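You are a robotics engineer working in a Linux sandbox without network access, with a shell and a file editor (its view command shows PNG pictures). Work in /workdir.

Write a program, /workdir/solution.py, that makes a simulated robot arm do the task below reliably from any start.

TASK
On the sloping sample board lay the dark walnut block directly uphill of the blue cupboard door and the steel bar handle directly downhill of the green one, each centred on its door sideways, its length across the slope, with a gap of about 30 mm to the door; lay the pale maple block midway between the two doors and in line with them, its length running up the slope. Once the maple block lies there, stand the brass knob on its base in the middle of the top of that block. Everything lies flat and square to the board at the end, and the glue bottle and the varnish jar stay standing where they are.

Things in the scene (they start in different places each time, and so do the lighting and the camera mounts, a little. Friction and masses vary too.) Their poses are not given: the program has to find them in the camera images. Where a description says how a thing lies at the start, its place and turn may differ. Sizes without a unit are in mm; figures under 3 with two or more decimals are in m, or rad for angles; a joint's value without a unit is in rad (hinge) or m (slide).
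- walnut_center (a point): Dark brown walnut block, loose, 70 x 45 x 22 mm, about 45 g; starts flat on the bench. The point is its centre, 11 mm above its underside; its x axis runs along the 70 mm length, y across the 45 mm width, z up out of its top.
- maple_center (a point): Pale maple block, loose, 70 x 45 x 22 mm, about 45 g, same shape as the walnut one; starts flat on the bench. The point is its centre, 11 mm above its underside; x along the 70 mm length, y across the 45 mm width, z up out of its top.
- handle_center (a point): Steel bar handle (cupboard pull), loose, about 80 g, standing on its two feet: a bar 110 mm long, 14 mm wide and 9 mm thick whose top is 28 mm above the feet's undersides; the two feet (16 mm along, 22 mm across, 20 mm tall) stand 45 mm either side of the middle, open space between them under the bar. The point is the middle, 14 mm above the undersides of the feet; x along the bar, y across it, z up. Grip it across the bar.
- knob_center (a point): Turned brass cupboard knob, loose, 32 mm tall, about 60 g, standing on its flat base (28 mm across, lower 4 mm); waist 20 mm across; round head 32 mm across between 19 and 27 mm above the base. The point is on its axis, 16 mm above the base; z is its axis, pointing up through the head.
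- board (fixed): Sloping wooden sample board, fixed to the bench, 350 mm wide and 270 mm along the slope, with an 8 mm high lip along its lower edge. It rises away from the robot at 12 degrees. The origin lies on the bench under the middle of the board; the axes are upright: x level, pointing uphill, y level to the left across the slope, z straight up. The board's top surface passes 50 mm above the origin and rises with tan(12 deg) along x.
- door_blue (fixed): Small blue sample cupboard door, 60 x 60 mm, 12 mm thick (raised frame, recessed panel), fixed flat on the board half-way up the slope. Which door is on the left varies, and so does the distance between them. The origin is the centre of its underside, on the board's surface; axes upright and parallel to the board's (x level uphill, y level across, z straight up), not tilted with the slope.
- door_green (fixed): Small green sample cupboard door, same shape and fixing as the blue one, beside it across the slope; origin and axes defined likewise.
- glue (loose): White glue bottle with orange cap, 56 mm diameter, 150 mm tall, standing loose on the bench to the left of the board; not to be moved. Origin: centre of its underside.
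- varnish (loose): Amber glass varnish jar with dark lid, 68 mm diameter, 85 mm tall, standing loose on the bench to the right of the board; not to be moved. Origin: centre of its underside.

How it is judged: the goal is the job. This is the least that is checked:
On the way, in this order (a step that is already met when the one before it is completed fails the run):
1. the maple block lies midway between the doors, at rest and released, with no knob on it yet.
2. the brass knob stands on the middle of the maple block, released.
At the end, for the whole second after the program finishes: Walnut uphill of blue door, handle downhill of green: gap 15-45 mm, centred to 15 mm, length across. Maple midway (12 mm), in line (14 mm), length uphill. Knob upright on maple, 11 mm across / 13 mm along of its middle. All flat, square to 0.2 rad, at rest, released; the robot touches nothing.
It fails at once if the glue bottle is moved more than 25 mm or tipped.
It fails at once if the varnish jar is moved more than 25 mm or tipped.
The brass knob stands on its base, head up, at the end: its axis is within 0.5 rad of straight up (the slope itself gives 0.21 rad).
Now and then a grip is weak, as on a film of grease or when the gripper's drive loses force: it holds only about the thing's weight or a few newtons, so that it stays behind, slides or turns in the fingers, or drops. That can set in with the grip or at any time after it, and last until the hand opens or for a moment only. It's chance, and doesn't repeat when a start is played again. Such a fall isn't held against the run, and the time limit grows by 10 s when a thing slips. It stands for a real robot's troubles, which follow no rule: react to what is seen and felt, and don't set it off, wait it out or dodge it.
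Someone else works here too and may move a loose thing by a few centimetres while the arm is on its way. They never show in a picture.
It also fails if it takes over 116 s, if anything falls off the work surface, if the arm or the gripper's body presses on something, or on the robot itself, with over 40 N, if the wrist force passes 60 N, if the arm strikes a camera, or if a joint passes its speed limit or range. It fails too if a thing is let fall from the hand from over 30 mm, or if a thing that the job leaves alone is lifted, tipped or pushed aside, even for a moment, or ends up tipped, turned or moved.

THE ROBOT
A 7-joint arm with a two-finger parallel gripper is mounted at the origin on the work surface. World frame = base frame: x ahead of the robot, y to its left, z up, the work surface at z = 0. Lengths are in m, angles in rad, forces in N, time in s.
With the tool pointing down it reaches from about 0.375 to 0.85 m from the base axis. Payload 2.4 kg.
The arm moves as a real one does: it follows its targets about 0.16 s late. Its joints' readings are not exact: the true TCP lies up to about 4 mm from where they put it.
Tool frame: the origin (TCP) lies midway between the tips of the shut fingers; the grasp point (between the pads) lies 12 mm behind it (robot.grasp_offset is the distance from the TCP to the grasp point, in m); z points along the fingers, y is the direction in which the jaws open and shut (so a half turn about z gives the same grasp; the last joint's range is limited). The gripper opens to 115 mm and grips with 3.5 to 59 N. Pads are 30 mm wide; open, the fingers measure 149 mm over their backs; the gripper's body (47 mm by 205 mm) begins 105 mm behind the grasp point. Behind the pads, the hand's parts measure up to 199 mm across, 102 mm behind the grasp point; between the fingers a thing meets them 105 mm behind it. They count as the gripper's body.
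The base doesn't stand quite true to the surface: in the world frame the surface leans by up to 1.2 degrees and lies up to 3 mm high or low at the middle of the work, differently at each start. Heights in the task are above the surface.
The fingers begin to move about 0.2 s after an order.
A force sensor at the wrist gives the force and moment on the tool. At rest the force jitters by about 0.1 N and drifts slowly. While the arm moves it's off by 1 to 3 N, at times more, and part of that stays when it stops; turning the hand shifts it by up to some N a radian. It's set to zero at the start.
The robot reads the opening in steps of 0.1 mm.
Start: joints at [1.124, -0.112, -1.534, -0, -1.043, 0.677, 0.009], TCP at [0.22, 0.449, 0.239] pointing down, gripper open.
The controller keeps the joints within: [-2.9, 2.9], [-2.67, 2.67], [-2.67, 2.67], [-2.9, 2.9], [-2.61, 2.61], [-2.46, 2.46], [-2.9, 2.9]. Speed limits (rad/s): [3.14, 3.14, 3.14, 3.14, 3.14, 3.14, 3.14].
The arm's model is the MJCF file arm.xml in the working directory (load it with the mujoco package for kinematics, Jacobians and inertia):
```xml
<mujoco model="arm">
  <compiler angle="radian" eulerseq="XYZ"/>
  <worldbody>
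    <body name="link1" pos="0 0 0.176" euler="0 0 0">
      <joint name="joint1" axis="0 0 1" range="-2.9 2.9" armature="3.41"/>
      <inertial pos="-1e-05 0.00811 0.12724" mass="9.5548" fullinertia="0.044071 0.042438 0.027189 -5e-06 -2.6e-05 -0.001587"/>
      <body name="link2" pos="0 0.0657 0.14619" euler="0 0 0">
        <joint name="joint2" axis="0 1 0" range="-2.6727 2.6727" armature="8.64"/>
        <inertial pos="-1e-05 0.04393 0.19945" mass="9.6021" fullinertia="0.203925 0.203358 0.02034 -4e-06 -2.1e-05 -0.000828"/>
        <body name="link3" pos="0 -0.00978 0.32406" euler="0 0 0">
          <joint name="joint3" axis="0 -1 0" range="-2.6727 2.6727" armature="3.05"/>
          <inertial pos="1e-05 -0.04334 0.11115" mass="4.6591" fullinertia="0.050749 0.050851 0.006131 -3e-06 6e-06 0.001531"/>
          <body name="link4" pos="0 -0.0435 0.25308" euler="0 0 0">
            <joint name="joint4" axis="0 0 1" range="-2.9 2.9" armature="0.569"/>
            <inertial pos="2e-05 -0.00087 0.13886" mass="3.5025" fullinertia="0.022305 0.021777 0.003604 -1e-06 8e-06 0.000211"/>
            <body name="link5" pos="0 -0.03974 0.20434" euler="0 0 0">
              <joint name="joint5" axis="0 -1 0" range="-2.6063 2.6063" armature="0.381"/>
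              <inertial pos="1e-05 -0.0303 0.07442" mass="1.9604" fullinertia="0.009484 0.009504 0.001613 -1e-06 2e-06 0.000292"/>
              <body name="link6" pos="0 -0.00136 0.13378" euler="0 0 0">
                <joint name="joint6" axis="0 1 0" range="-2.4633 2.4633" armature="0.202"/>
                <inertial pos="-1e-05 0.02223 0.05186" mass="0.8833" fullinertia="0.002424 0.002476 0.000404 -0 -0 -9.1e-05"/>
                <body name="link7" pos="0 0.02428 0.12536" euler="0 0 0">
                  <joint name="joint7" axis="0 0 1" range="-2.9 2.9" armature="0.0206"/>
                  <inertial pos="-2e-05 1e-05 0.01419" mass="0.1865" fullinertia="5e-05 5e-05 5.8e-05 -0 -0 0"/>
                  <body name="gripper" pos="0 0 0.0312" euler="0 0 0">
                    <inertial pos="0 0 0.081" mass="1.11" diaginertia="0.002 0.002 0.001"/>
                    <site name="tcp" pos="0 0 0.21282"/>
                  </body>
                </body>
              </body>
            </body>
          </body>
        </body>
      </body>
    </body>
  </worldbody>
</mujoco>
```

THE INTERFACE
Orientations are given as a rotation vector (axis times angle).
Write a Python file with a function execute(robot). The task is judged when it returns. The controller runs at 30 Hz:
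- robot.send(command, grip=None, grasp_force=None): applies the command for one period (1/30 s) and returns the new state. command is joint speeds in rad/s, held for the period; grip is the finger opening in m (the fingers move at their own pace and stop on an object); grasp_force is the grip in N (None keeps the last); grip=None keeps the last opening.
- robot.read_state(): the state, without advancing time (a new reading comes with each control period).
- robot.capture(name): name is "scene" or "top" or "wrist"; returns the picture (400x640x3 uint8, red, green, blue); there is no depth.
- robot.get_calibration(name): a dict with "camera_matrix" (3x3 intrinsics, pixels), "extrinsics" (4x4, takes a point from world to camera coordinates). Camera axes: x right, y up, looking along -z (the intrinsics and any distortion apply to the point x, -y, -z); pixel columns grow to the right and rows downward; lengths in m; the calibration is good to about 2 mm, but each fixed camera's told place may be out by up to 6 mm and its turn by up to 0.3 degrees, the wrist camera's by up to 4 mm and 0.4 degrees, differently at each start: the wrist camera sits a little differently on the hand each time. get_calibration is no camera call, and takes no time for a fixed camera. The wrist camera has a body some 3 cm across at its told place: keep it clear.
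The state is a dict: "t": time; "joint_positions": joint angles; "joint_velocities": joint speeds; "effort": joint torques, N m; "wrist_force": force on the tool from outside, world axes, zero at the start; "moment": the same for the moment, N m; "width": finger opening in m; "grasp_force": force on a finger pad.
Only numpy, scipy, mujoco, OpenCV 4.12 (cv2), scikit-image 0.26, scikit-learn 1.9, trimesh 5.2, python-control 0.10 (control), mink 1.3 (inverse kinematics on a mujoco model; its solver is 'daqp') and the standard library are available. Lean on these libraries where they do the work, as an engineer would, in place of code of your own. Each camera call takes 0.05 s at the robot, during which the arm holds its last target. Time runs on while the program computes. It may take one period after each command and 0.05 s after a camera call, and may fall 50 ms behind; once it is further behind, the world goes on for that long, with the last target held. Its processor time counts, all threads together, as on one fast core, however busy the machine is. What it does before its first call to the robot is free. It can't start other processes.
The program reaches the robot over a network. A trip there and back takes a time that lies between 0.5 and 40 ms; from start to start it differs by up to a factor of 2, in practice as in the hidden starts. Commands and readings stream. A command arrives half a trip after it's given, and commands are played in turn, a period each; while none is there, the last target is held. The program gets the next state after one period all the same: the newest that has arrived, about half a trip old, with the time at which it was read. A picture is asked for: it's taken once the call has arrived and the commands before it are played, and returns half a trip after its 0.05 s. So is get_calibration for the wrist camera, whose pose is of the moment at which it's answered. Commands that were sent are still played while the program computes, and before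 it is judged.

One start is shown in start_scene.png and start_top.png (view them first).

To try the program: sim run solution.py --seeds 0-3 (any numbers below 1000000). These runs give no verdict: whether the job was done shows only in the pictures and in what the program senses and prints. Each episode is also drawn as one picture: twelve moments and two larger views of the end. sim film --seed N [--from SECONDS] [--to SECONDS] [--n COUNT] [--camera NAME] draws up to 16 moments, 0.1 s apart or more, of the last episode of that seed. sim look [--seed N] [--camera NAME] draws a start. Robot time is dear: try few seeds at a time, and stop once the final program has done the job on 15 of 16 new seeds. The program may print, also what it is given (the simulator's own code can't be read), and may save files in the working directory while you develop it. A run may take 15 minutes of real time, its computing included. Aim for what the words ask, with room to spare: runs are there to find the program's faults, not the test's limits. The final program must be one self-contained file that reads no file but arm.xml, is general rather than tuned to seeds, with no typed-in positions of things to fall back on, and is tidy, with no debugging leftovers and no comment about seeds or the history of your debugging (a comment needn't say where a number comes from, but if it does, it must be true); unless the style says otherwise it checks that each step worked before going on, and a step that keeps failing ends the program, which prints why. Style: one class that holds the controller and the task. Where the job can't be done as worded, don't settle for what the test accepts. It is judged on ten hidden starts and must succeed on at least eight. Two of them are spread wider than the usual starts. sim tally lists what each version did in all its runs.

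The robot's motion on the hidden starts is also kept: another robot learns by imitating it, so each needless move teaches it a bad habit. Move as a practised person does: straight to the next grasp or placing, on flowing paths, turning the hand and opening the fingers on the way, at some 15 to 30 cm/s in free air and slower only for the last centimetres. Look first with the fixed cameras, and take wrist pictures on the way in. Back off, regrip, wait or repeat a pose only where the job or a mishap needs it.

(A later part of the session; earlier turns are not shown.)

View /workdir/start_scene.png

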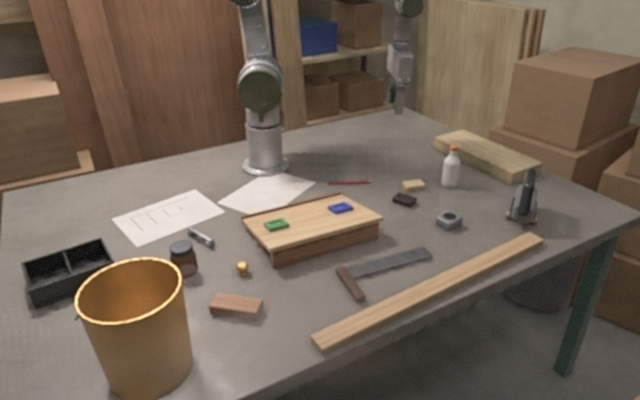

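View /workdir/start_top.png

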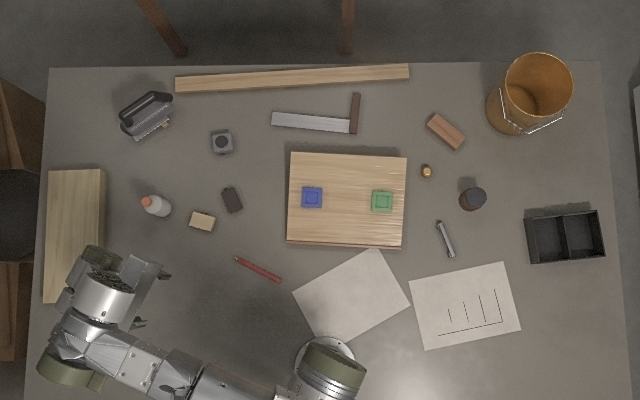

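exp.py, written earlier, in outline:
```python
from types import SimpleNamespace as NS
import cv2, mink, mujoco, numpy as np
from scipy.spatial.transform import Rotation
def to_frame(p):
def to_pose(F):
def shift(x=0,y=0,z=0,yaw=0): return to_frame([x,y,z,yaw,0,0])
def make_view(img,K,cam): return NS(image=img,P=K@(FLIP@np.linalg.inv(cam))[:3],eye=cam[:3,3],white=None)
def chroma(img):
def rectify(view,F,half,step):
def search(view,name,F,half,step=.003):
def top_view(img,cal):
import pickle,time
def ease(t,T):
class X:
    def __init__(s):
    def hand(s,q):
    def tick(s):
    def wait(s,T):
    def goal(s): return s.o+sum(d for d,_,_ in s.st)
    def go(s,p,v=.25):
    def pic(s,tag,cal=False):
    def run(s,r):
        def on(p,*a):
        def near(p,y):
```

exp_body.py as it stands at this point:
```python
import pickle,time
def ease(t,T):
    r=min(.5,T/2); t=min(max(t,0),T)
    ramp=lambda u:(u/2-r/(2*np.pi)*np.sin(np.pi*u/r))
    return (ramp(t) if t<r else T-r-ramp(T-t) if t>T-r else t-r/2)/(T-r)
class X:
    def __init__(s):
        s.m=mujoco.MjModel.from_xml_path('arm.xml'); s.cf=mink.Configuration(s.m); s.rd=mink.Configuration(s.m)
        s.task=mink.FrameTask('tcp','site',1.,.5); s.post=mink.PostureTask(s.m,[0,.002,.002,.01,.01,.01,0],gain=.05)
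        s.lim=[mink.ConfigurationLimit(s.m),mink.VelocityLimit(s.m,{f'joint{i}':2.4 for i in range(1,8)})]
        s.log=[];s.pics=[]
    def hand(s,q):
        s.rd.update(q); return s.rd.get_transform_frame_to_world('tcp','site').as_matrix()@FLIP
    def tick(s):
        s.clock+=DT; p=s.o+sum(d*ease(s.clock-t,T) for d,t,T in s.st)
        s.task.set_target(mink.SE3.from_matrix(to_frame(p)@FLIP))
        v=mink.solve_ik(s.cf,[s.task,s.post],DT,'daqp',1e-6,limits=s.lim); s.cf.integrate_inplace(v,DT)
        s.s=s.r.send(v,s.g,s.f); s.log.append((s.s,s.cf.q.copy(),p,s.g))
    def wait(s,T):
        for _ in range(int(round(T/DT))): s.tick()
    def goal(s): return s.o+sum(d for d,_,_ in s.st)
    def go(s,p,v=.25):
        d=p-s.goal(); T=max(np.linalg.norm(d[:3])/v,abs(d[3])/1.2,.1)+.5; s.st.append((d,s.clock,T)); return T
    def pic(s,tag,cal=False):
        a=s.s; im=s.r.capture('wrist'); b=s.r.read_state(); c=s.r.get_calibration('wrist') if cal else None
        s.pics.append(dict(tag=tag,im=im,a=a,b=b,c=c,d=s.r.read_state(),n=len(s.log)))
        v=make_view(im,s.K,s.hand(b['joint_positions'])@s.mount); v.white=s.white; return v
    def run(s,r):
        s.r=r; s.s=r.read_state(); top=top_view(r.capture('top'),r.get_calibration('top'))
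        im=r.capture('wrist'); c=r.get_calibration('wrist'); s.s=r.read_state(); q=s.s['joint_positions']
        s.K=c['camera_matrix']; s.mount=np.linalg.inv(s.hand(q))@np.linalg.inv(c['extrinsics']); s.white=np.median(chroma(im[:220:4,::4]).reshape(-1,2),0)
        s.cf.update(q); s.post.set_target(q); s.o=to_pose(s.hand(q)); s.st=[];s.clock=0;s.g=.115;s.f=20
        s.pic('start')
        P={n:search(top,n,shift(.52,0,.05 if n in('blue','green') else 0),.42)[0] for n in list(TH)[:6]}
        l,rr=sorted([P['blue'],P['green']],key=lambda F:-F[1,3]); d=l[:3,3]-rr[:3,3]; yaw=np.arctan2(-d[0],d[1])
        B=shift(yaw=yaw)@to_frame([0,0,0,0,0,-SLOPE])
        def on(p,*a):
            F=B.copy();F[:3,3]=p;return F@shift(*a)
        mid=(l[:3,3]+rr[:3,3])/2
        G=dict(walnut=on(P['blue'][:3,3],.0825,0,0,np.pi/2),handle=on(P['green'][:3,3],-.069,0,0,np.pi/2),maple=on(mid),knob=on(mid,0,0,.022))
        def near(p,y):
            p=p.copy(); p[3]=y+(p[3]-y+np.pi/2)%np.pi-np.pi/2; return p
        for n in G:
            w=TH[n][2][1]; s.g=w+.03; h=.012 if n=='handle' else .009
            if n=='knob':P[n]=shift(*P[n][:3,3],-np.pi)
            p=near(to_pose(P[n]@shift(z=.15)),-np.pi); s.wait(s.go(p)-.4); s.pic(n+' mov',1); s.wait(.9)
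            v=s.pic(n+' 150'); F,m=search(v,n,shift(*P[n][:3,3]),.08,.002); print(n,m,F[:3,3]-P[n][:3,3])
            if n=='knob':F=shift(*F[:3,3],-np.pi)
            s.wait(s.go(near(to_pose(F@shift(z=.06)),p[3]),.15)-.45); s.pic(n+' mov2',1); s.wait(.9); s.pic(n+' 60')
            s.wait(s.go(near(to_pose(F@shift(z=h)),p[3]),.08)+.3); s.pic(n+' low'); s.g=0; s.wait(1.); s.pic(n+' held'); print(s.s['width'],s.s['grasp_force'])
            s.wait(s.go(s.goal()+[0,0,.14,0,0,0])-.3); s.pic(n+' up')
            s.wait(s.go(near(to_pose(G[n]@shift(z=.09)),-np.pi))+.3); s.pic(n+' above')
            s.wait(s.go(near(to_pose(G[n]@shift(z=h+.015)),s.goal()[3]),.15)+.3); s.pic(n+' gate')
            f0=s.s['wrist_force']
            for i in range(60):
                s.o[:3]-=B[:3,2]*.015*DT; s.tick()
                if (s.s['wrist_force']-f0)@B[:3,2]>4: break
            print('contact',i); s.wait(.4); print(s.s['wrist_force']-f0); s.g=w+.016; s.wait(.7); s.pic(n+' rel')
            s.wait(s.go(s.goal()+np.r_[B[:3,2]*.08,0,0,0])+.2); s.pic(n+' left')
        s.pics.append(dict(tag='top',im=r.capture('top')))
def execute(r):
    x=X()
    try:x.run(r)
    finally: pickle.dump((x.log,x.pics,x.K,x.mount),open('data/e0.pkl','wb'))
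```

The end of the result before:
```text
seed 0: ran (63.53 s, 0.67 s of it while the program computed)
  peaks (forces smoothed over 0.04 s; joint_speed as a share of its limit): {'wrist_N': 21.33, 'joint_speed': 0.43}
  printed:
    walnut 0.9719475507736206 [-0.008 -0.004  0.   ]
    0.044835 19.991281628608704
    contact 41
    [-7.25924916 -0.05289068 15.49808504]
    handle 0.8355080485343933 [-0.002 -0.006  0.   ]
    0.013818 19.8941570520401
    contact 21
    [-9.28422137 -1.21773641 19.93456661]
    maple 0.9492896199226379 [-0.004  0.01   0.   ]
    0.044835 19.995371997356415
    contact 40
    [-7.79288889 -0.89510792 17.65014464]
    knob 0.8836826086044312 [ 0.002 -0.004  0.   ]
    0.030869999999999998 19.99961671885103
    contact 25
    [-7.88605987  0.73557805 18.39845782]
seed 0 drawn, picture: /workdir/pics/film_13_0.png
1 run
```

```bash
cd /workdir; cat > t2.py <<'E'
import pickle,cv2,numpy as np
from exp import *
np.set_printoptions(precision=4,suppress=True,linewidth=170)
log,pics,K,mount=pickle.load(open('data/e0.pkl','rb'))
for j,names in enumerate([('walnut','handle'),('maple','knob')]):
    o=[]
    for n in names:
        for t in('150','60','held','above','gate','left'):
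            p=[p for p in pics if p['tag']==n+' '+t][0]; im=p['im'][...,::-1].copy(); cv2.putText(im,p['tag'],(5,15),0,.5,(0,0,255)); o.append(im)
    cv2.imwrite(f'm{j}.png',np.vstack([np.hstack(o[i:i+3]) for i in (0,3,6,9)]))
x=X()
for p in pics[:14]:
    print(p['tag'],p['a']['t'],p['b']['t'],p['d']['t'],[round(log[p['n']+i][0]['t'],3) for i in range(4)], (x.hand(p['b']['joint_positions'])[:3,3]-log[p['n']-1][2][:3])*1e3)
for l in log[:100:3]:
    print(l[0]['t'],l[2][:4],(x.hand(l[0]['joint_positions'])[:3,3]-l[2][:3])*1e3,(x.hand(l[1])[:3,3]-l[2][:3])*1e3,l[0]['wrist_force'].round(1),round(l[0]['width'],4))
n=[p for p in pics if p['tag']=='walnut low'][0]['n']
for l in log[n:n+22]: print(l[0]['t'],l[0]['width'],l[0]['grasp_force'],l[0]['wrist_force'])
n=[p for p in pics if p['tag']=='walnut gate'][0]['n']
for l in log[n+25:n+80]: print(l[0]['t'],round(l[0]['width'],4),round(l[0]['grasp_force'],1),l[0]['wrist_force'],l[0]['moment'],(x.hand(l[0]['joint_positions'])[:3,3]-l[2][:3])*1e3,l[2][2])
print(np.array([l[1] for l in log]).min(0),np.array([l[1] for l in log]).max(0))
E
python t2.py
```

View /workdir/m0.png

View /workdir/m1.png

View /workdir/pics/film_13_0.png

```text
start 0.2 0.2917 0.2917 [0.917, 0.95, 0.983, 1.017] [-332.4914  383.1452   69.0328]
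walnut mov 2.45 2.55 2.5833 [2.617, 2.65, 2.683, 2.717] [-18.3285   7.8722  11.4687]
walnut 150 3.4833 3.575 3.575 [3.608, 3.642, 3.675, 3.708] [6.5362 3.1183 9.9365]
walnut mov2 4.2417 4.3417 4.375 [4.408, 4.442, 4.475, 4.508] [ 8.286   3.791  23.0485]
walnut 60 5.275 5.3667 5.3667 [5.4, 5.433, 5.467, 5.5] [8.0809 3.3596 9.6911]
walnut low 6.8 6.8917 6.8917 [6.925, 6.958, 6.992, 7.025] [8.3985 4.6016 9.7464]
walnut held 7.8917 7.9917 7.9917 [8.025, 8.058, 8.092, 8.125] [8.1955 4.4601 9.2826]
walnut up 8.7583 8.85 8.85 [8.883, 8.917, 8.95, 8.983] [ 8.076   4.3724 -9.2722]
walnut above 11.2833 11.375 11.375 [11.408, 11.442, 11.475, 11.508] [ 7.2431 -0.7585 13.6518]
walnut gate 12.6083 12.7083 12.7083 [12.742, 12.775, 12.808, 12.842] [ 8.655  -1.2825 11.2615]
walnut rel 15.2083 15.3 15.3 [15.333, 15.367, 15.4, 15.433] [ 8.7345 -1.1377 10.0537]
walnut left 16.3333 16.425 16.425 [16.458, 16.492, 16.525, 16.558] [ 6.4722 -2.6082  9.3746]
handle mov 17.8583 17.95 17.9917 [18.025, 18.058, 18.092, 18.125] [22.2229 17.8507 12.0362]
handle 150 18.8917 18.9833 18.9833 [19.017, 19.05, 19.083, 19.117] [ 5.6048 -4.8306  9.1246]
0.9167 [ 0.2168  0.4438  0.2297 -2.0264] [0.0262 0.1004 0.1079] [-0. -0.  0.] [-0.   0.2 -0.3] 0.1152
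1.0167 [ 0.2186  0.4433  0.2293 -2.0272] [-1.8221  0.3438  0.2167] [-0.0001 -0.001  -0.    ] [-0.2 -0.2 -0.7] 0.1152
1.1167 [ 0.2257  0.4415  0.2277 -2.0307] [-8.8115  2.408   2.083 ] [-0.0005 -0.009  -0.0005] [-0.2  0.2 -0.3] 0.1152
1.2167 [ 0.2399  0.4377  0.2245 -2.0378] [-21.5672   5.4874   5.4386] [-0.0009 -0.0284 -0.0023] [-0.8  0.2 -1.3] 0.1086
1.3167 [ 0.2603  0.4322  0.2198 -2.0479] [-32.9079  10.7998  12.9401] [ 0.0001 -0.05   -0.0058] [-2.1 -0.  -0.2] 0.0969
1.4167 [ 0.2836  0.426   0.2144 -2.0595] [-39.7603  15.5581  17.81  ] [ 0.0021 -0.0576 -0.0092] [-1.1  0.6 -0.5] 0.0845
1.5167 [ 0.3072  0.4197  0.209  -2.0712] [-42.9714  15.9427  18.321 ] [ 0.0036 -0.0575 -0.012 ] [-0.3  0.8 -0.4] 0.0763
1.6167 [ 0.3308  0.4134  0.2036 -2.0829] [-43.5602  15.9399  18.2313] [ 0.0048 -0.0573 -0.0149] [-0.5  0.6  0.2] 0.0751
1.7167 [ 0.3544  0.4071  0.1982 -2.0946] [-43.4987  15.8503  18.1564] [ 0.0055 -0.0569 -0.0181] [ 0.3  1.1 -0.5] 0.075
1.8167 [ 0.378   0.4009  0.1928 -2.1063] [-43.3753  15.6941  18.0429] [ 0.0059 -0.0565 -0.0214] [-0.4  0.2 -1. ] 0.075
1.9167 [ 0.4016  0.3946  0.1874 -2.118 ] [-43.207   15.5671  17.9657] [ 0.0058 -0.0559 -0.0247] [ 0.6 -0.1  0. ] 0.075
2.0167 [ 0.4251  0.3883  0.182  -2.1297] [-43.1024  15.4368  17.8471] [ 0.0052 -0.0554 -0.028 ] [-0.1 -0.1 -0.1] 0.075
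2.1167 [ 0.4487  0.382   0.1766 -2.1414] [-42.9866  15.2981  17.7288] [ 0.0042 -0.0549 -0.0314] [-0.7 -0.2  0.4] 0.075
2.2167 [ 0.4723  0.3757  0.1712 -2.1531] [-42.8817  15.1506  17.5801] [ 0.0027 -0.0544 -0.0346] [-1.1 -0.6 -0.1] 0.075
2.3167 [ 0.4959  0.3694  0.1658 -2.1648] [-42.7455  14.9459  17.4391] [ 0.0005 -0.054  -0.0379] [-0.5  1.   0.8] 0.075
2.4167 [ 0.5193  0.3632  0.1605 -2.1765] [-42.4831  14.6643  17.2301] [-0.0022 -0.052  -0.0397] [ 0.1  0.2 -0.4] 0.075
2.65 [ 0.5402  0.3576  0.1557 -2.1868] [-14.0743   5.1154   8.5545] [-0.0038 -0.036  -0.0293] [ 2.8 -1.2 -1.3] 0.075
2.75 [ 0.5551  0.3536  0.1523 -2.1942] [-24.0169   9.6467  12.3066] [-0.0027 -0.0154 -0.0127] [-2.6  1.1 -1.3] 0.075
2.85 [ 0.5628  0.3516  0.1505 -2.198 ] [-14.9356   9.7878  16.0983] [-0.001  -0.0032 -0.0021] [ 0.7 -0.8  1.3] 0.075
2.95 [ 0.5649  0.351   0.15   -2.1991] [-4.6771  5.6225 11.5369] [-0.0004 -0.0003  0.0004] [ 0.7 -0.2 -0.4] 0.075
3.05 [ 0.565   0.351   0.15   -2.1991] [2.452  3.0987 8.5893] [-0.0003 -0.0002  0.0005] [ 0.7 -0.7 -0.6] 0.075
3.15 [ 0.565   0.351   0.15   -2.1991] [5.5247 2.971  9.1902] [-0.0003 -0.0002  0.0005] [ 0.3 -0.3 -0.8] 0.075
3.25 [ 0.565   0.351   0.15   -2.1991] [ 6.4047  3.4936 10.374 ] [-0.0003 -0.0002  0.0005] [ 0.1 -0.2  0. ] 0.075
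3.35 [ 0.565   0.351   0.15   -2.1991] [ 6.5097  3.5018 10.4596] [-0.0003 -0.0002  0.0005] [-0.1 -0.2 -0.1] 0.075
3.45 [ 0.565   0.351   0.15   -2.1991] [ 6.5969  3.399  10.4599] [-0.0003 -0.0002  0.0005] [-0.2 -0.1 -0.2] 0.075
3.6417 [ 0.565   0.351   0.1499 -2.1991] [6.6089 3.0448 9.9299] [-0.0003 -0.0002  0.0005] [-0.2 -0.1 -0.6] 0.075
3.7417 [ 0.5648  0.3509  0.1478 -2.1991] [ 6.9977  3.1542 12.055 ] [-0.0011 -0.0007  0.0008] [-0.2 -0.1 -0.4] 0.075
3.8417 [ 0.5643  0.3506  0.1419 -2.1991] [ 7.4859  3.4475 17.9926] [-0.005  -0.0032  0.0015] [-0.2 -0.1 -0.4] 0.075
3.9417 [ 0.5634  0.3502  0.1315 -2.1991] [ 9.3525  4.7119 28.063 ] [-0.0122 -0.0077  0.0027] [-0.2  0.4 -0.2] 0.075
4.0417 [ 0.5621  0.3496  0.1176 -2.1991] [11.0817  5.584  36.2706] [-0.018  -0.0114  0.004 ] [0.4 0.3 1.1] 0.075
4.1417 [ 0.5608  0.3489  0.1027 -2.1991] [10.0828  4.8486 38.3058] [-0.0186 -0.0118  0.0047] [-0.2 -1.  -0.4] 0.075
4.2417 [ 0.5595  0.3482  0.0879 -2.1991] [ 9.6953  4.4442 38.1458] [-0.0174 -0.0111  0.005 ] [ 0.1 -0.5  0.3] 0.075
4.475 [ 0.5583  0.3477  0.0749 -2.1991] [ 6.3197  2.4583 22.1086] [-0.0114 -0.0073  0.0042] [-0.5 -0.1 -2. ] 0.075
4.575 [ 0.5575  0.3473  0.0658 -2.1991] [10.9322  5.1642 29.8198] [-0.0045 -0.0028  0.0027] [0.6 0.5 0.9] 0.075
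6.925 0.07497 0.0 [-0.1726  0.3358 -0.4164]
6.9583 0.07497 0.0 [-0.1712  0.2019 -0.4246]
6.9917 0.07497 0.0 [ 0.0884  0.2385 -0.225 ]
7.025 0.07497 0.0 [-0.0163  0.1852 -0.4058]
7.0583 0.07497 0.0 [-0.0656  0.1841 -0.3354]
7.0917 0.07497 0.0 [-0.3024  0.2809 -0.3811]
7.125 0.07497 0.0 [-0.2612 -0.0404 -0.2409]
7.1583 0.074088 0.0 [0.0146 0.3882 0.0329]
7.1917 0.071589 0.0 [ 0.0878  0.2846 -0.0768]
7.225 0.06820799999999999 0.0 [-0.1664  0.1786 -0.3121]
7.2583 0.064533 0.0 [-0.2199  0.0943 -0.4487]
7.2917 0.060564 0.0 [-0.1166  0.3655 -0.5951]
7.325 0.056595 0.0 [ 0.1784  0.203  -0.3226]
7.3583 0.052479 0.02523455594200641 [-0.094   0.1273 -0.3049]
7.3917 0.048362999999999996 0.0570817943662405 [-0.1913  0.0917 -0.2147]
7.425 0.044835 19.77946847677231 [-0.5043  0.24    1.2698]
7.4583 0.044835 19.989287853240967 [ 0.0852  0.0686 -0.6558]
7.4917 0.044835 19.9925234913826 [ 0.0609  0.1817 -0.2558]
7.525 0.044835 19.98959094285965 [ 0.1491  0.1237 -0.7027]
7.5583 0.044835 19.990147948265076 [ 0.2869 -0.1149 -0.5943]
7.5917 0.044835 19.99103754758835 [ 0.1833 -0.0215 -0.4419]
7.625 0.044835 19.9911367893219 [ 0.0654  0.1262 -0.6955]
13.575 0.0448 20.0 [-0.4676 -0.1537 -0.9071] [ 0.0036  0.3314 -0.0018] [ 7.8035 -1.2779 13.3273] 0.07791233810053733
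13.6083 0.0448 20.0 [-0.4301  0.1372 -0.7151] [0.0054 0.3142 0.0148] [ 7.8095 -1.2772 13.3166] 0.07742326430017044
13.6417 0.0448 20.0 [-0.5636 -0.2064 -1.0129] [0.0086 0.3228 0.0042] [ 7.8243 -1.2538 13.3433] 0.07693419049980355
13.675 0.0448 20.0 [-0.4006  0.0622 -0.6796] [ 0.0168  0.3141 -0.0003] [ 7.8309 -1.2597 13.3268] 0.07644511669943665
13.7083 0.0448 20.0 [-0.5289 -0.1501 -0.7057] [0.0007 0.3194 0.015 ] [ 7.8301 -1.265  13.3143] 0.07595604289906976
13.7417 0.0448 20.0 [-0.3891 -0.0286 -0.6449] [ 0.011   0.3194 -0.003 ] [ 7.8462 -1.2515 13.3228] 0.07546696909870287
13.775 0.0448 20.0 [-0.4363 -0.0465 -0.5092] [0.0248 0.3133 0.0006] [ 7.8542 -1.2433 13.3273] 0.07497789529833598
13.8083 0.0448 20.0 [-0.7266 -0.0472 -0.619 ] [0.0168 0.3243 0.0028] [ 7.8705 -1.2344 13.3307] 0.0744888214979691
13.8417 0.0448 20.0 [-0.5746 -0.104  -0.6528] [0.0079 0.3209 0.0044] [ 7.8789 -1.227  13.3276] 0.0739997476976022
13.875 0.0448 20.0 [-0.7016  0.2276 -0.5334] [0.0268 0.3199 0.0159] [ 7.8842 -1.2159 13.3331] 0.07351067389723531
13.9083 0.0448 20.0 [-0.6391  0.0327 -0.3532] [0.02   0.3084 0.0179] [ 7.8943 -1.2101 13.3193] 0.07302160009686842
13.9417 0.0448 20.0 [-0.9226  0.0893 -0.6481] [0.0083 0.3176 0.0122] [ 7.9077 -1.2013 13.3317] 0.07253252629650153
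13.975 0.0448 20.0 [-1.0687  0.1307 -0.0033] [0.0162 0.3227 0.0099] [ 7.9281 -1.1708 13.3394] 0.07204345249613464
14.0083 0.0448 20.0 [-0.7043  0.1646 -0.3846] [0.0247 0.3182 0.004 ] [ 7.9184 -1.1801 13.3212] 0.07155437869576775
14.0417 0.0448 20.0 [-0.5789  0.4056 -0.7057] [ 0.0172  0.3167 -0.0022] [ 7.9273 -1.1671 13.3149] 0.07106530489540086
14.075 0.0448 20.0 [-0.397   0.2486 -0.4511] [0.0162 0.3062 0.0056] [ 7.938  -1.1568 13.317 ] 0.07057623109503397
14.1083 0.0448 20.0 [-2.3483 -0.4077  5.5472] [0.0454 0.4688 0.0215] [ 7.9101 -1.2233 13.4676] 0.07008715729466708
14.1417 0.0448 20.0 [-2.6253  0.6356  3.375 ] [0.2282 0.6803 0.0898] [ 7.9025 -1.2085 13.5162] 0.07008715729466708
14.175 0.0448 20.0 [-4.1728 -0.542   8.074 ] [-0.0205  0.7763 -0.0074] [ 7.9563 -1.2676 13.3919] 0.07008715729466708
14.2083 0.0448 20.0 [-4.4417 -0.2493  8.1198] [0.1246 0.8804 0.043 ] [ 7.9997 -1.3499 13.2121] 0.07008715729466708
14.2417 0.0448 20.0 [-5.8942  0.2656 10.8459] [ 0.1506  0.9774 -0.0007] [ 8.0079 -1.4039 12.991 ] 0.07008715729466708
14.275 0.0448 20.0 [-6.6867 -0.4416 12.1654] [-0.0113  1.0174 -0.0639] [ 8.0033 -1.4132 12.9829] 0.07008715729466708
14.3083 0.0448 20.0 [-6.417  -0.2987 11.0039] [ 0.0356  1.1069 -0.0587] [ 8.0056 -1.4068 12.9743] 0.07008715729466708
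14.3417 0.0448 20.0 [-7.5914  0.1697 14.7898] [ 0.124   1.143  -0.0264] [ 8.     -1.4044 12.9533] 0.07008715729466708
14.375 0.0448 20.0 [-7.5154 -0.2037 14.729 ] [ 0.0042  1.1551 -0.0665] [ 8.0068 -1.4067 12.9608] 0.07008715729466708
14.4083 0.0448 20.0 [-7.662  -0.0779 14.7627] [ 0.0318  1.1687 -0.0589] [ 8.0064 -1.4012 12.9555] 0.07008715729466708
14.4417 0.0448 20.0 [-7.498   0.1318 14.8113] [ 0.0888  1.1567 -0.0244] [ 7.997  -1.4003 12.9475] 0.07008715729466708
14.475 0.0448 20.0 [-7.5306 -0.2196 14.7632] [ 0.0411  1.165  -0.0626] [ 8.0026 -1.4051 12.9571] 0.07008715729466708
14.5083 0.0448 20.0 [-7.5538  0.0562 14.8478] [ 0.0423  1.1635 -0.0273] [ 8.0136 -1.4068 12.9653] 0.07008715729466708
14.5417 0.0448 20.0 [-7.5817 -0.0608 14.7565] [ 0.0834  1.1674 -0.0291] [ 8.0237 -1.4062 12.9805] 0.07008715729466708
14.575 0.0448 20.0 [-7.515  -0.1815 14.8289] [ 0.0399  1.1468 -0.0457] [ 8.0078 -1.4215 12.9691] 0.07008715729466708
14.6083 0.0448 20.0 [-7.603  -0.1462 14.7703] [ 0.0389  1.1628 -0.0374] [ 8.0067 -1.4075 12.9587] 0.07008715729466708
14.6417 0.0448 20.0 [-7.6345 -0.1893 14.5844] [ 0.0848  1.1642 -0.0361] [ 8.01   -1.3993 12.9591] 0.07008715729466708
14.675 0.0448 20.0 [-7.5437 -0.1571 14.6272] [ 0.04    1.1803 -0.0384] [ 8.0031 -1.397  12.9569] 0.07008715729466708
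14.7083 0.0448 20.0 [-7.4685 -0.1268 14.7228] [ 0.0616  1.1543 -0.0363] [ 8.0154 -1.4036 12.9712] 0.07008715729466708
14.7417 0.0448 20.0 [-7.5591 -0.085  14.5018] [ 0.0629  1.1654 -0.0434] [ 8.0202 -1.3976 12.9632] 0.07008715729466708
14.775 0.0457 0.4 [-1.3415 -0.4515  1.987 ] [-0.0214  0.4783 -0.0057] [ 8.7508 -1.3763 12.6851] 0.07008715729466708
14.8083 0.0484 0.0 [ 1.1081  0.7122 -0.0373] [0.0476 0.1596 0.011 ] [ 9.6623 -1.1042 11.5763] 0.07008715729466708
14.8417 0.0516 0.0 [-0.2032  0.1904 -1.322 ] [ 0.0188  0.2685 -0.0031] [ 9.0795 -1.0617 10.4783] 0.07008715729466708
14.875 0.0554 0.0 [-1.9428 -0.2293 -1.0788] [ 0.0083  0.4761 -0.0011] [ 8.2005 -1.1897  9.9809] 0.07008715729466708
14.9083 0.0582 0.0 [-0.6247 -0.5042 -0.7952] [-0.0136  0.2791 -0.0121] [ 8.7463 -1.3372 10.0599] 0.07008715729466708
14.9417 0.0597 0.0 [ 0.0959 -0.3202 -0.2719] [-0.0007  0.2206  0.0001] [ 9.1897 -1.2589 10.3174] 0.07008715729466708
14.975 0.0603 0.0 [-0.6655  0.3099 -0.1942] [ 0.0156  0.3013 -0.005 ] [ 8.9752 -1.1213 10.3757] 0.07008715729466708
15.0083 0.0607 0.0 [-0.9731  0.1105 -0.2073] [0.0173 0.3369 0.0087] [ 8.8489 -1.1326 10.2585] 0.07008715729466708
15.0417 0.0609 0.0 [-0.3077 -0.0485 -0.5748] [ 0.0115  0.2715 -0.0008] [ 8.931  -1.2321 10.1171] 0.07008715729466708
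15.075 0.0609 0.0 [-0.7898 -0.1018 -0.3164] [-0.017   0.3191 -0.0043] [ 8.6564 -1.2862  9.9921] 0.07008715729466708
15.1083 0.061 0.0 [-0.8628  0.152  -0.4971] [-0.003   0.3526  0.0044] [ 8.6414 -1.218  10.0578] 0.07008715729466708
15.1417 0.061 0.0 [-0.657   0.289  -0.3259] [0.0097 0.2803 0.0201] [ 8.9676 -1.1242 10.2188] 0.07008715729466708
15.175 0.061 0.0 [-0.346   0.1076  0.069 ] [ 0.0172  0.2635 -0.0048] [ 9.069  -1.1675 10.3332] 0.07008715729466708
15.2083 0.061 0.0 [-0.8304 -0.2244 -0.216 ] [0.0001 0.3206 0.004 ] [ 8.872  -1.2509 10.2687] 0.07008715729466708
15.3333 0.061 0.0 [-0.6581  0.1171 -0.4455] [0.0084 0.334  0.009 ] [ 8.8122 -1.1605 10.1079] 0.07012163043499609
15.3667 0.061 0.0 [-0.3845 -0.0653 -0.3898] [0.0015 0.2834 0.0006] [ 9.0585 -1.242  10.0099] 0.07036025586547295
15.4 0.061 0.0 [-0.4293 -0.2148 -0.2409] [ 0.0052  0.2945 -0.0092] [ 9.1634 -1.2942  9.3651] 0.07099393997501754
15.4333 0.061 0.0 [-0.6017 -0.0907 -0.3795] [-0.0055  0.3103 -0.0119] [ 9.2842 -1.2847  8.0882] 0.07218795677664841
15.4667 0.061 0.0 [-0.5454 -0.08   -0.5183] [0.0263 0.3094 0.0057] [ 9.6004 -1.2799  6.0791] 0.07407122452421616
[-0.6618 -0.3408 -1.9587 -0.1271 -1.0454  0.3473 -1.4955] [ 1.1238  0.4898 -1.133   0.0233 -0.7629  0.6767  1.9723]
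```

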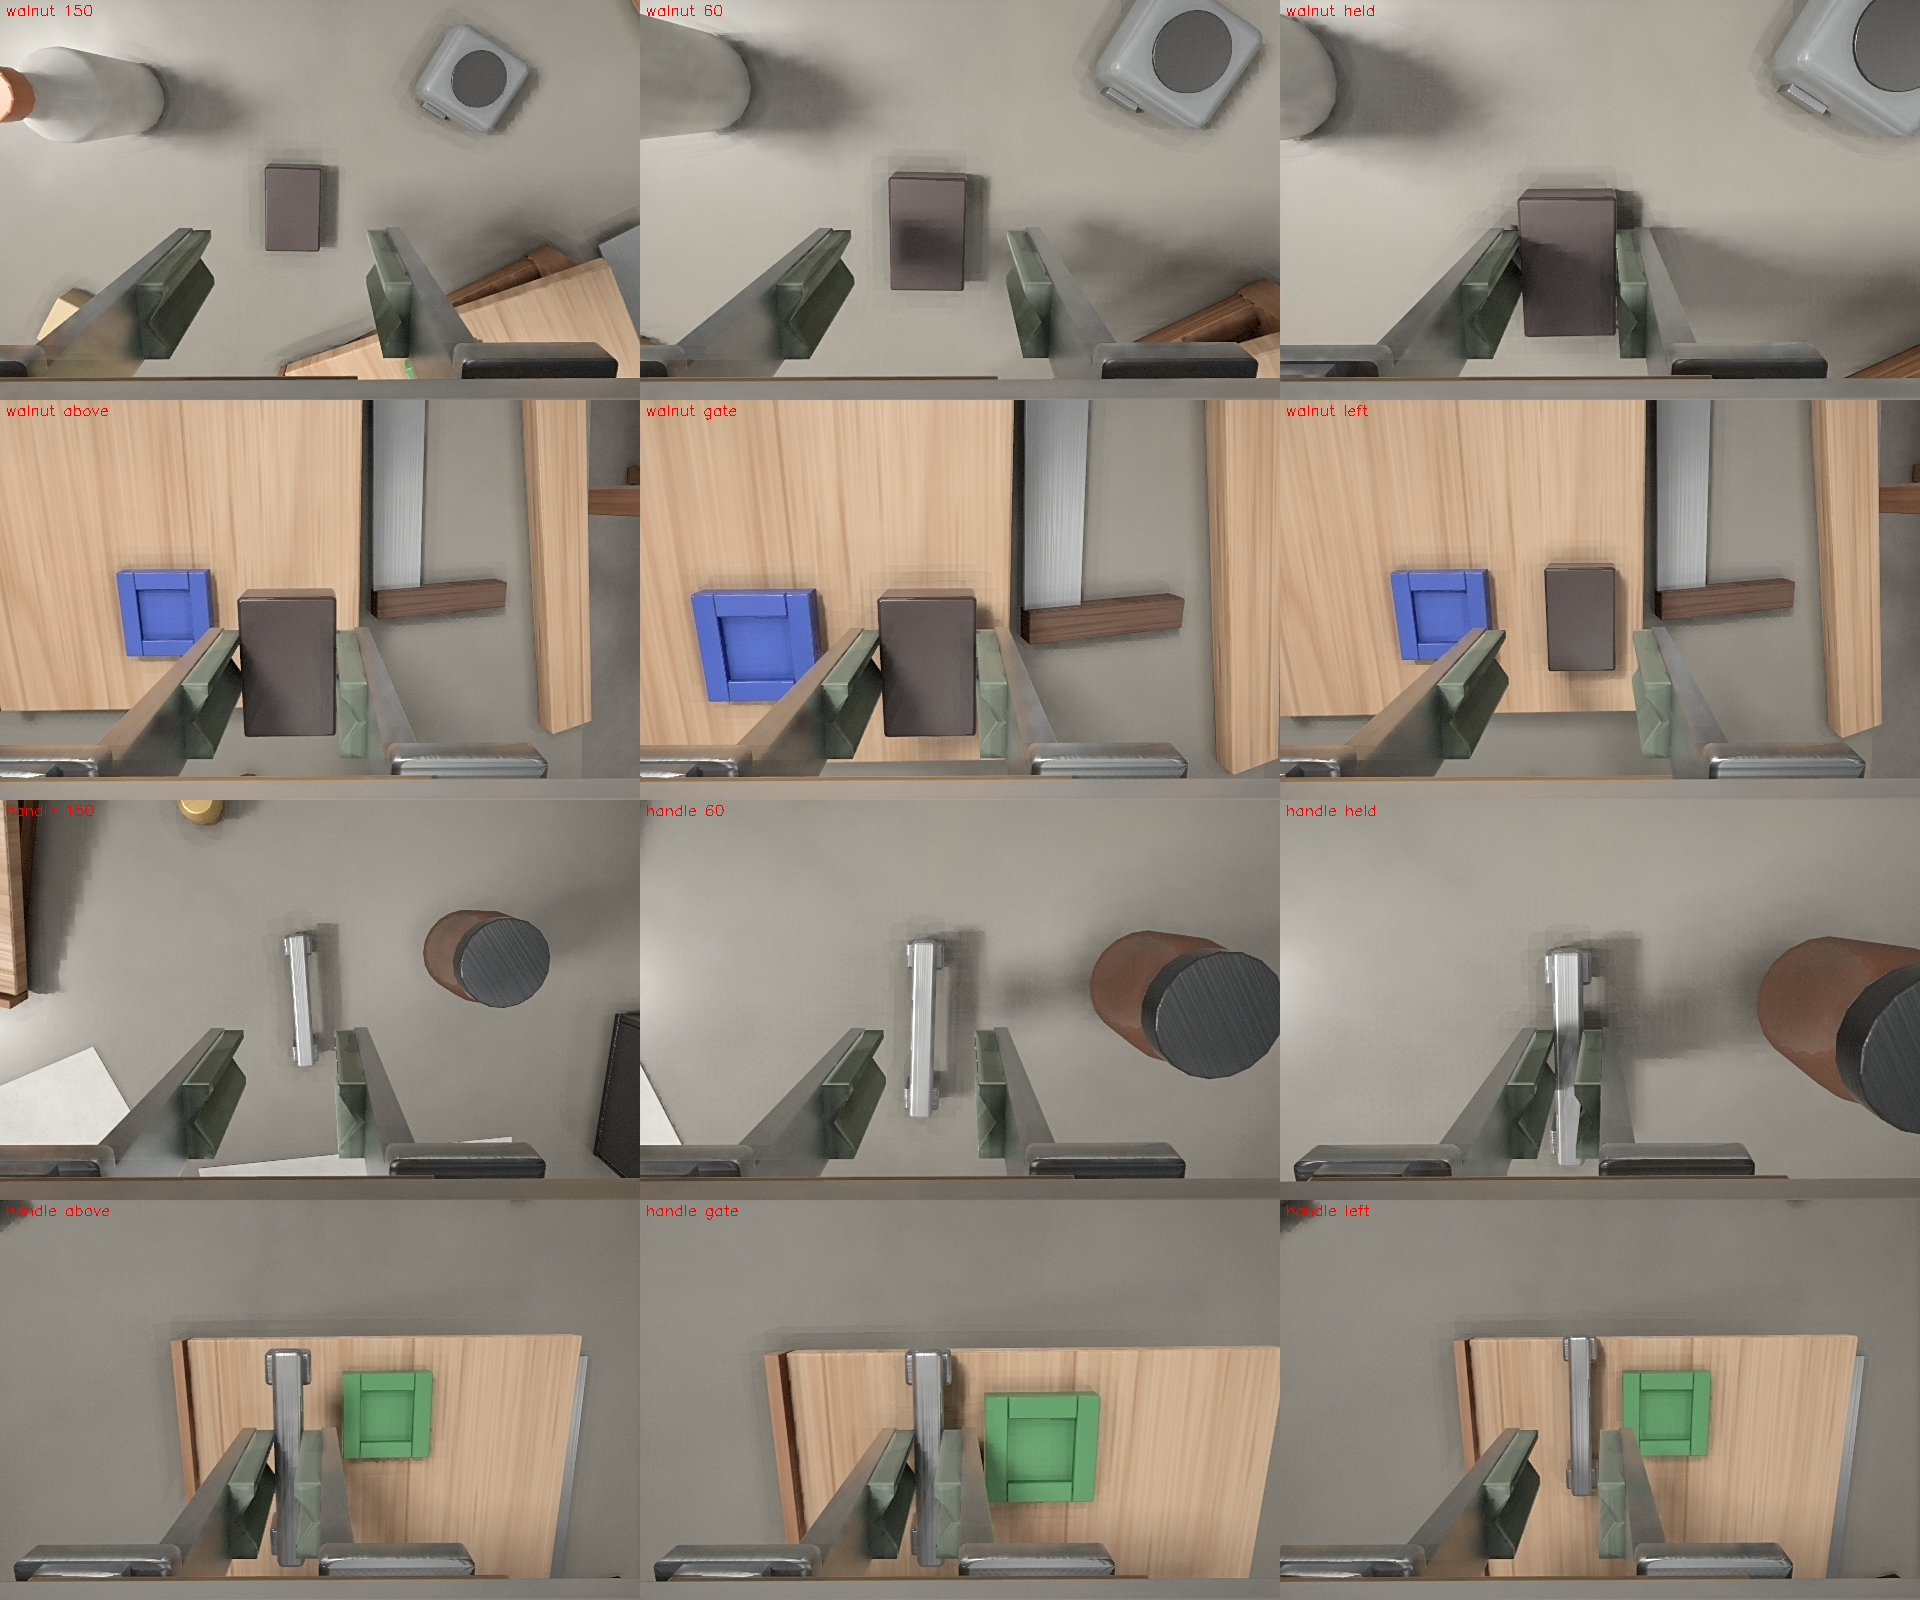

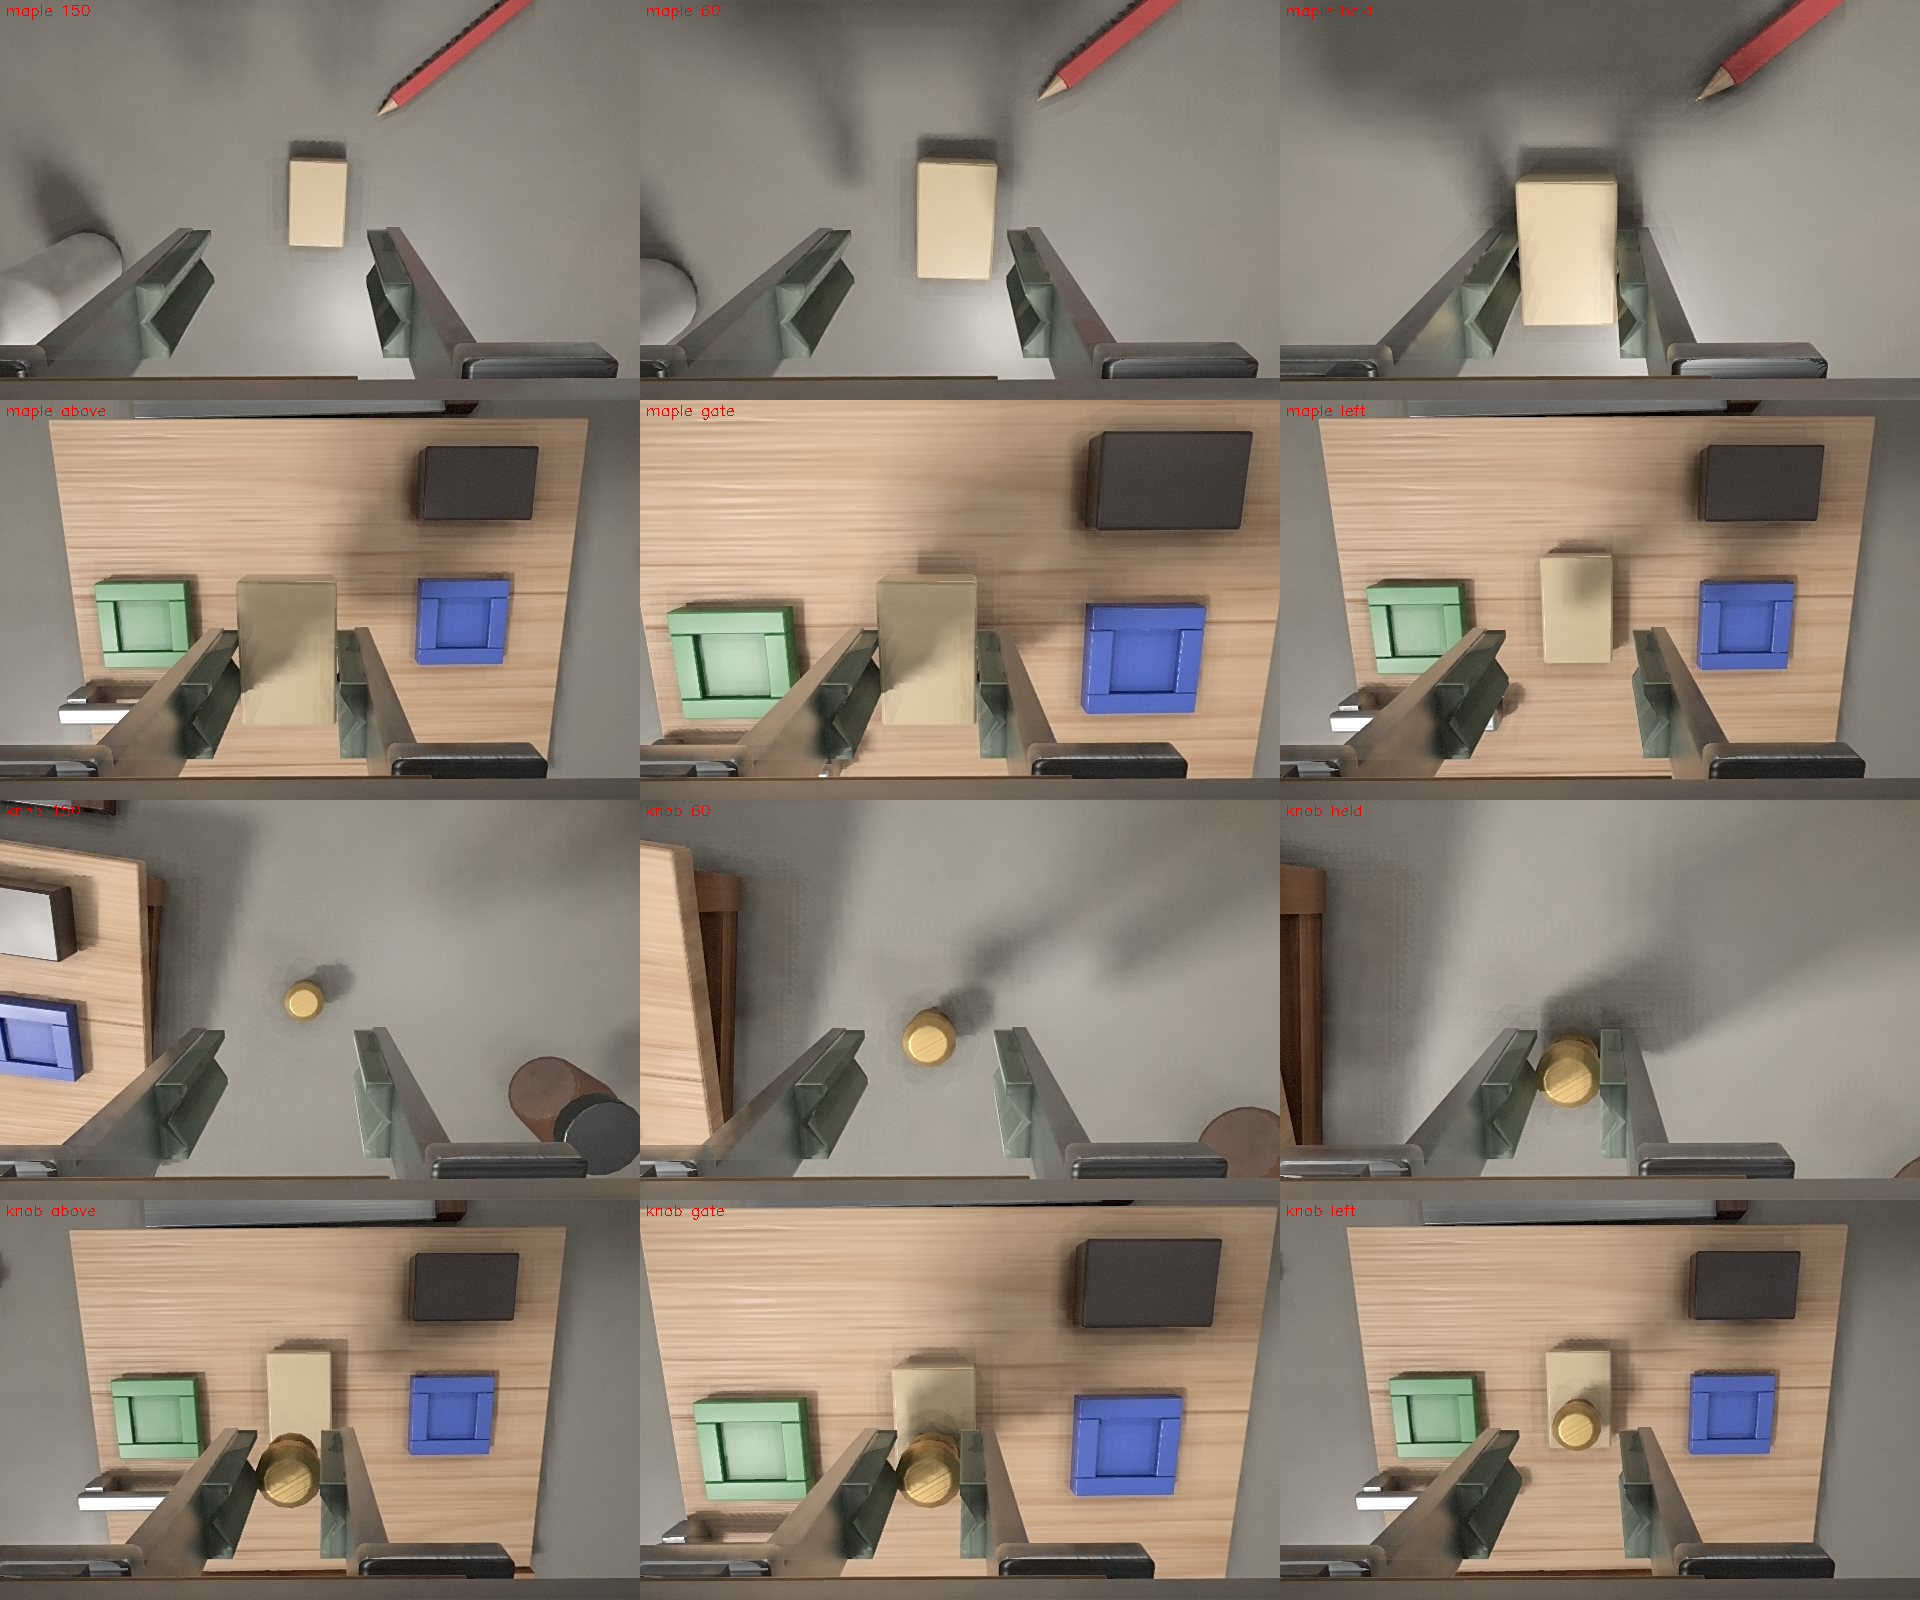

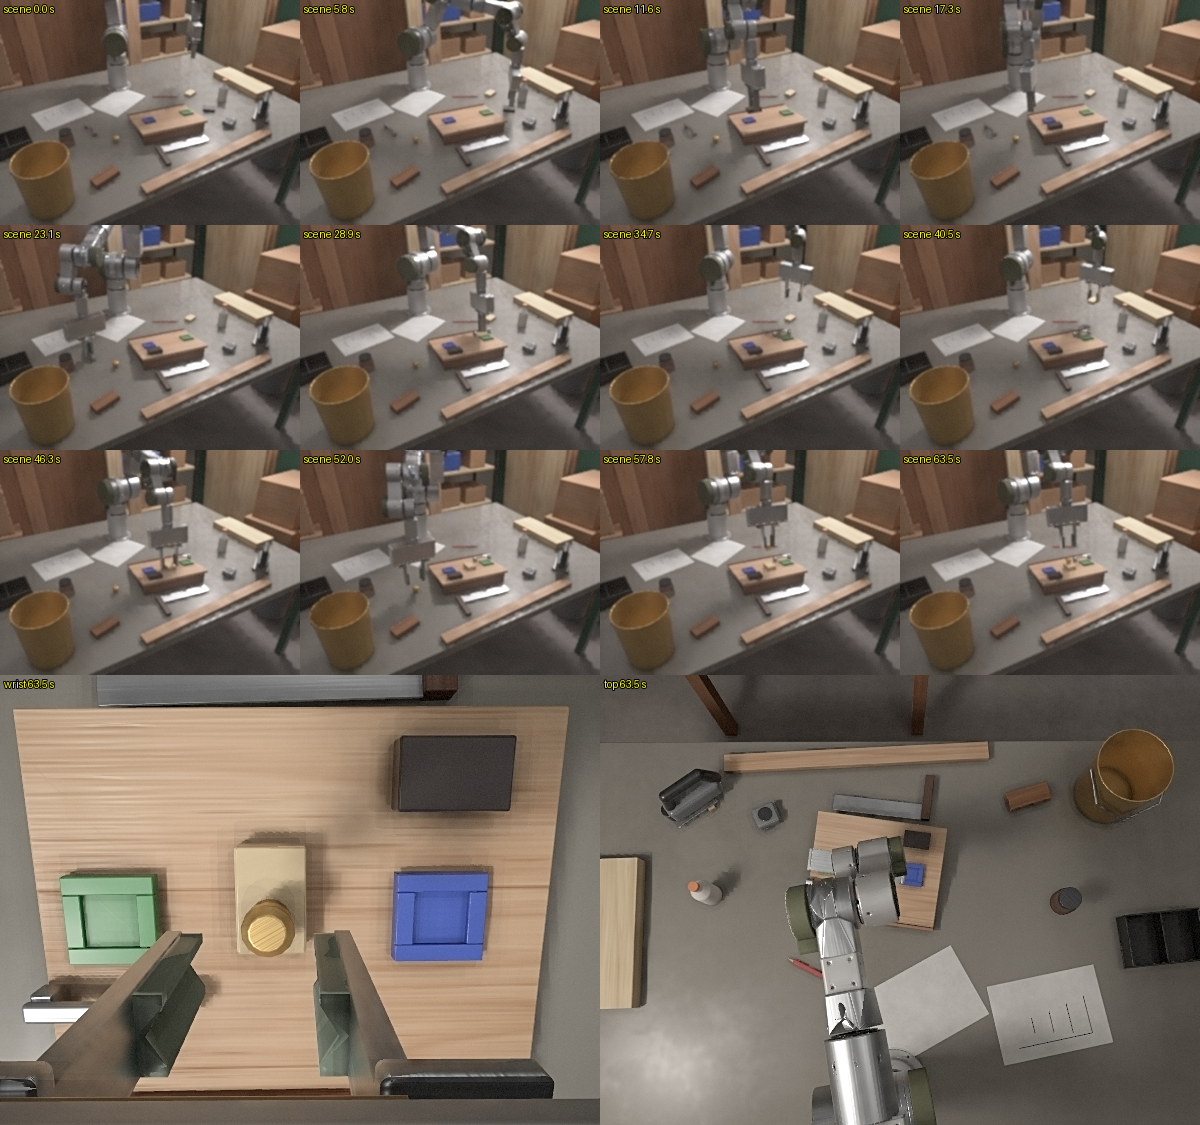

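```bash
cd /workdir; cat > t3.py <<'E'
import pickle,cv2,numpy as np
from exp import *
import matplotlib
E
cat > t3.py <<'E'
import pickle,cv2,numpy as np
from exp import *
np.set_printoptions(precision=1,suppress=True,linewidth=170)
log,pics,K,mount=pickle.load(open('data/e0.pkl','rb'))
for p in pics[:-1]:
    if p['tag'].split()[-1] in('150','low','held','above','gate','left'): print(p['tag'].ljust(14),(p['b']['joint_positions']-log[p['n']-1][1])*1e3)
t=np.array([l[0]['t'] for l in log]);q=np.array([l[0]['joint_positions'] for l in log]);c=np.array([l[1] for l in log])
print(((np.array([1.124, -0.112, -1.534, -0, -1.043, 0.677, 0.009])-c[0])*1e3))
for lag in np.arange(.1,.22,.02):
    e=q-np.array([np.interp(t-lag,t,c[:,j]) for j in range(7)]).T; print(round(lag,2),e[60:].std(0)*1e3)
for i in range(0,60,3): print(round(t[i],2),(q[i]-np.array([np.interp(t[i]-.16,t,c[:,j]) for j in range(7)]))*1e3)
E
python t3.py; mkdir -p looks; time (for s in $(seq 100 159); do f=$(sim look --seed $s --camera top | awk '{print $2}'); mv $f looks/t$s.png; done); ls looks | wc -l
```

```text
walnut 150     [ 0.4 -6.  10.4 -2.3  3.3  0.6 -0. ]
walnut low     [-0.  -5.9 11.1 -1.3  2.5  0.3 -0. ]
walnut held    [-0.  -5.3 11.  -1.3  2.5  0.3 -0. ]
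walnut above   [  1.4 -10.   11.7  -2.3   1.2   1.6   0.3]
walnut gate    [-0.  -6.1 11.4 -1.3  2.5  0.4 -0.1]
walnut left    [-2.2 -4.7  9.7 -1.5  2.4  0.1  0.2]
handle 150     [ 0.3 -5.7 10.8 -1.3  2.5  0.3  0. ]
handle low     [ 0.  -5.9 11.1 -1.7  2.5  0.3 -0. ]
handle held    [-0.5 -5.3 10.9 -1.6  2.5  0.3 -0.1]
handle above   [-1.2 -6.9 10.2 -1.   1.8  1.3 -0.3]
handle gate    [ 0.  -6.2 11.5 -1.6  2.7  0.4 -0. ]
handle left    [-0.2 -4.7  9.8 -1.7  2.4  0.   0.1]
maple 150      [-0.2 -5.8 10.7 -1.6  2.6  0.2 -0.1]
maple low      [-0.1 -5.9 11.1 -1.2  2.5  0.3 -0. ]
maple held     [-0.1 -5.3 11.  -1.5  2.6  0.3  0. ]
maple above    [ 1.6 -6.9 10.6 -2.3  1.3  1.8  0.3]
maple gate     [ 0.  -6.2 11.5 -0.2  2.6  0.4 -0.5]
maple left     [-0.2 -4.6  9.9 -1.8  2.4  0.1  0.1]
knob 150       [ 0.4 -6.  10.6 -1.2  2.6  1.  -0.1]
knob low       [-0.  -5.9 11.1 -1.6  2.5  0.3 -0. ]
knob held      [-0.  -5.3 11.  -1.6  2.5  0.3 -0. ]
knob above     [-1.6 -8.5 11.7 -1.   1.2  1.2 -0.3]
knob gate      [ 0.  -6.1 11.5 -1.6  2.5  0.3 -0.1]
knob left      [-0.2 -4.7  9.8 -2.2  2.4  0.1  0.2]
[ 0.2 -5.6 10.5 -1.5  2.4  0.3  0.2]
0.1 [18.3 12.4 13.3  3.7  7.1  8.3 33.8]
0.12 [14.7 10.  10.8  3.1  5.9  6.9 26.7]
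0.14 [11.1  7.6  8.4  2.6  4.7  5.5 19.7]
0.16 [ 7.5  5.3  6.   2.1  3.6  4.2 12.8]
0.18 [4.  3.3 3.7 1.6 2.7 3.1 6.2]
0.2 [1.4 2.4 2.2 1.3 2.1 2.5 3.5]
0.92 [ 0.1 -0.1  0.1 -0.   0.1 -0.   0. ]
1.02 [ 0.   0.1 -0.2  0.  -0.1  0.   0. ]
1.12 [ 0.7 -0.2  0.1 -0.  -0.   0.1  0.5]
1.22 [ 4.  -1.9  0.4  0.7 -1.2  1.3  0.8]
1.32 [ 7.4 -7.5  4.6  0.9 -0.6  3.4  3. ]
1.42 [ 11.2 -10.8   7.7   0.8   0.4   2.7   6.4]
1.52 [ 14.5 -12.5   6.4   0.5  -0.6   3.6   9.8]
1.62 [ 15.6 -13.9   4.7   0.2  -0.9   3.9  11.4]
1.72 [ 15.4 -14.9   3.3   0.1  -0.9   3.9  11.5]
1.82 [ 14.9 -15.8   2.    0.1  -0.9   3.9  11.2]
1.92 [ 14.3 -16.6   0.7   0.   -0.8   3.8  10.8]
2.02 [ 13.8 -17.4  -0.7  -0.   -0.7   3.6  10.2]
2.12 [ 13.2 -18.   -2.   -0.1  -0.6   3.5   9.7]
2.22 [ 12.6 -18.6  -3.4  -0.2  -0.4   3.3   9.2]
2.32 [ 12.1 -19.2  -4.8  -0.4  -0.2   3.    8.6]
2.42 [ 11.6 -19.6  -6.2  -0.6  -0.    2.7   8.1]
2.65 [  6.5 -16.7  -9.3  -2.4   2.1   0.3   7.3]
2.75 [  6.6 -12.8  -2.1  -0.6   0.6   1.6   3.3]
2.85 [  7.9 -18.9  -0.2  -2.2   2.1   0.4   3.8]
2.95 [  5.8 -15.8  -0.9  -2.3   2.1  -0.1   3.6]
60

real	1m31.784s
user	0m1.944s
sys	0m0.620s
```

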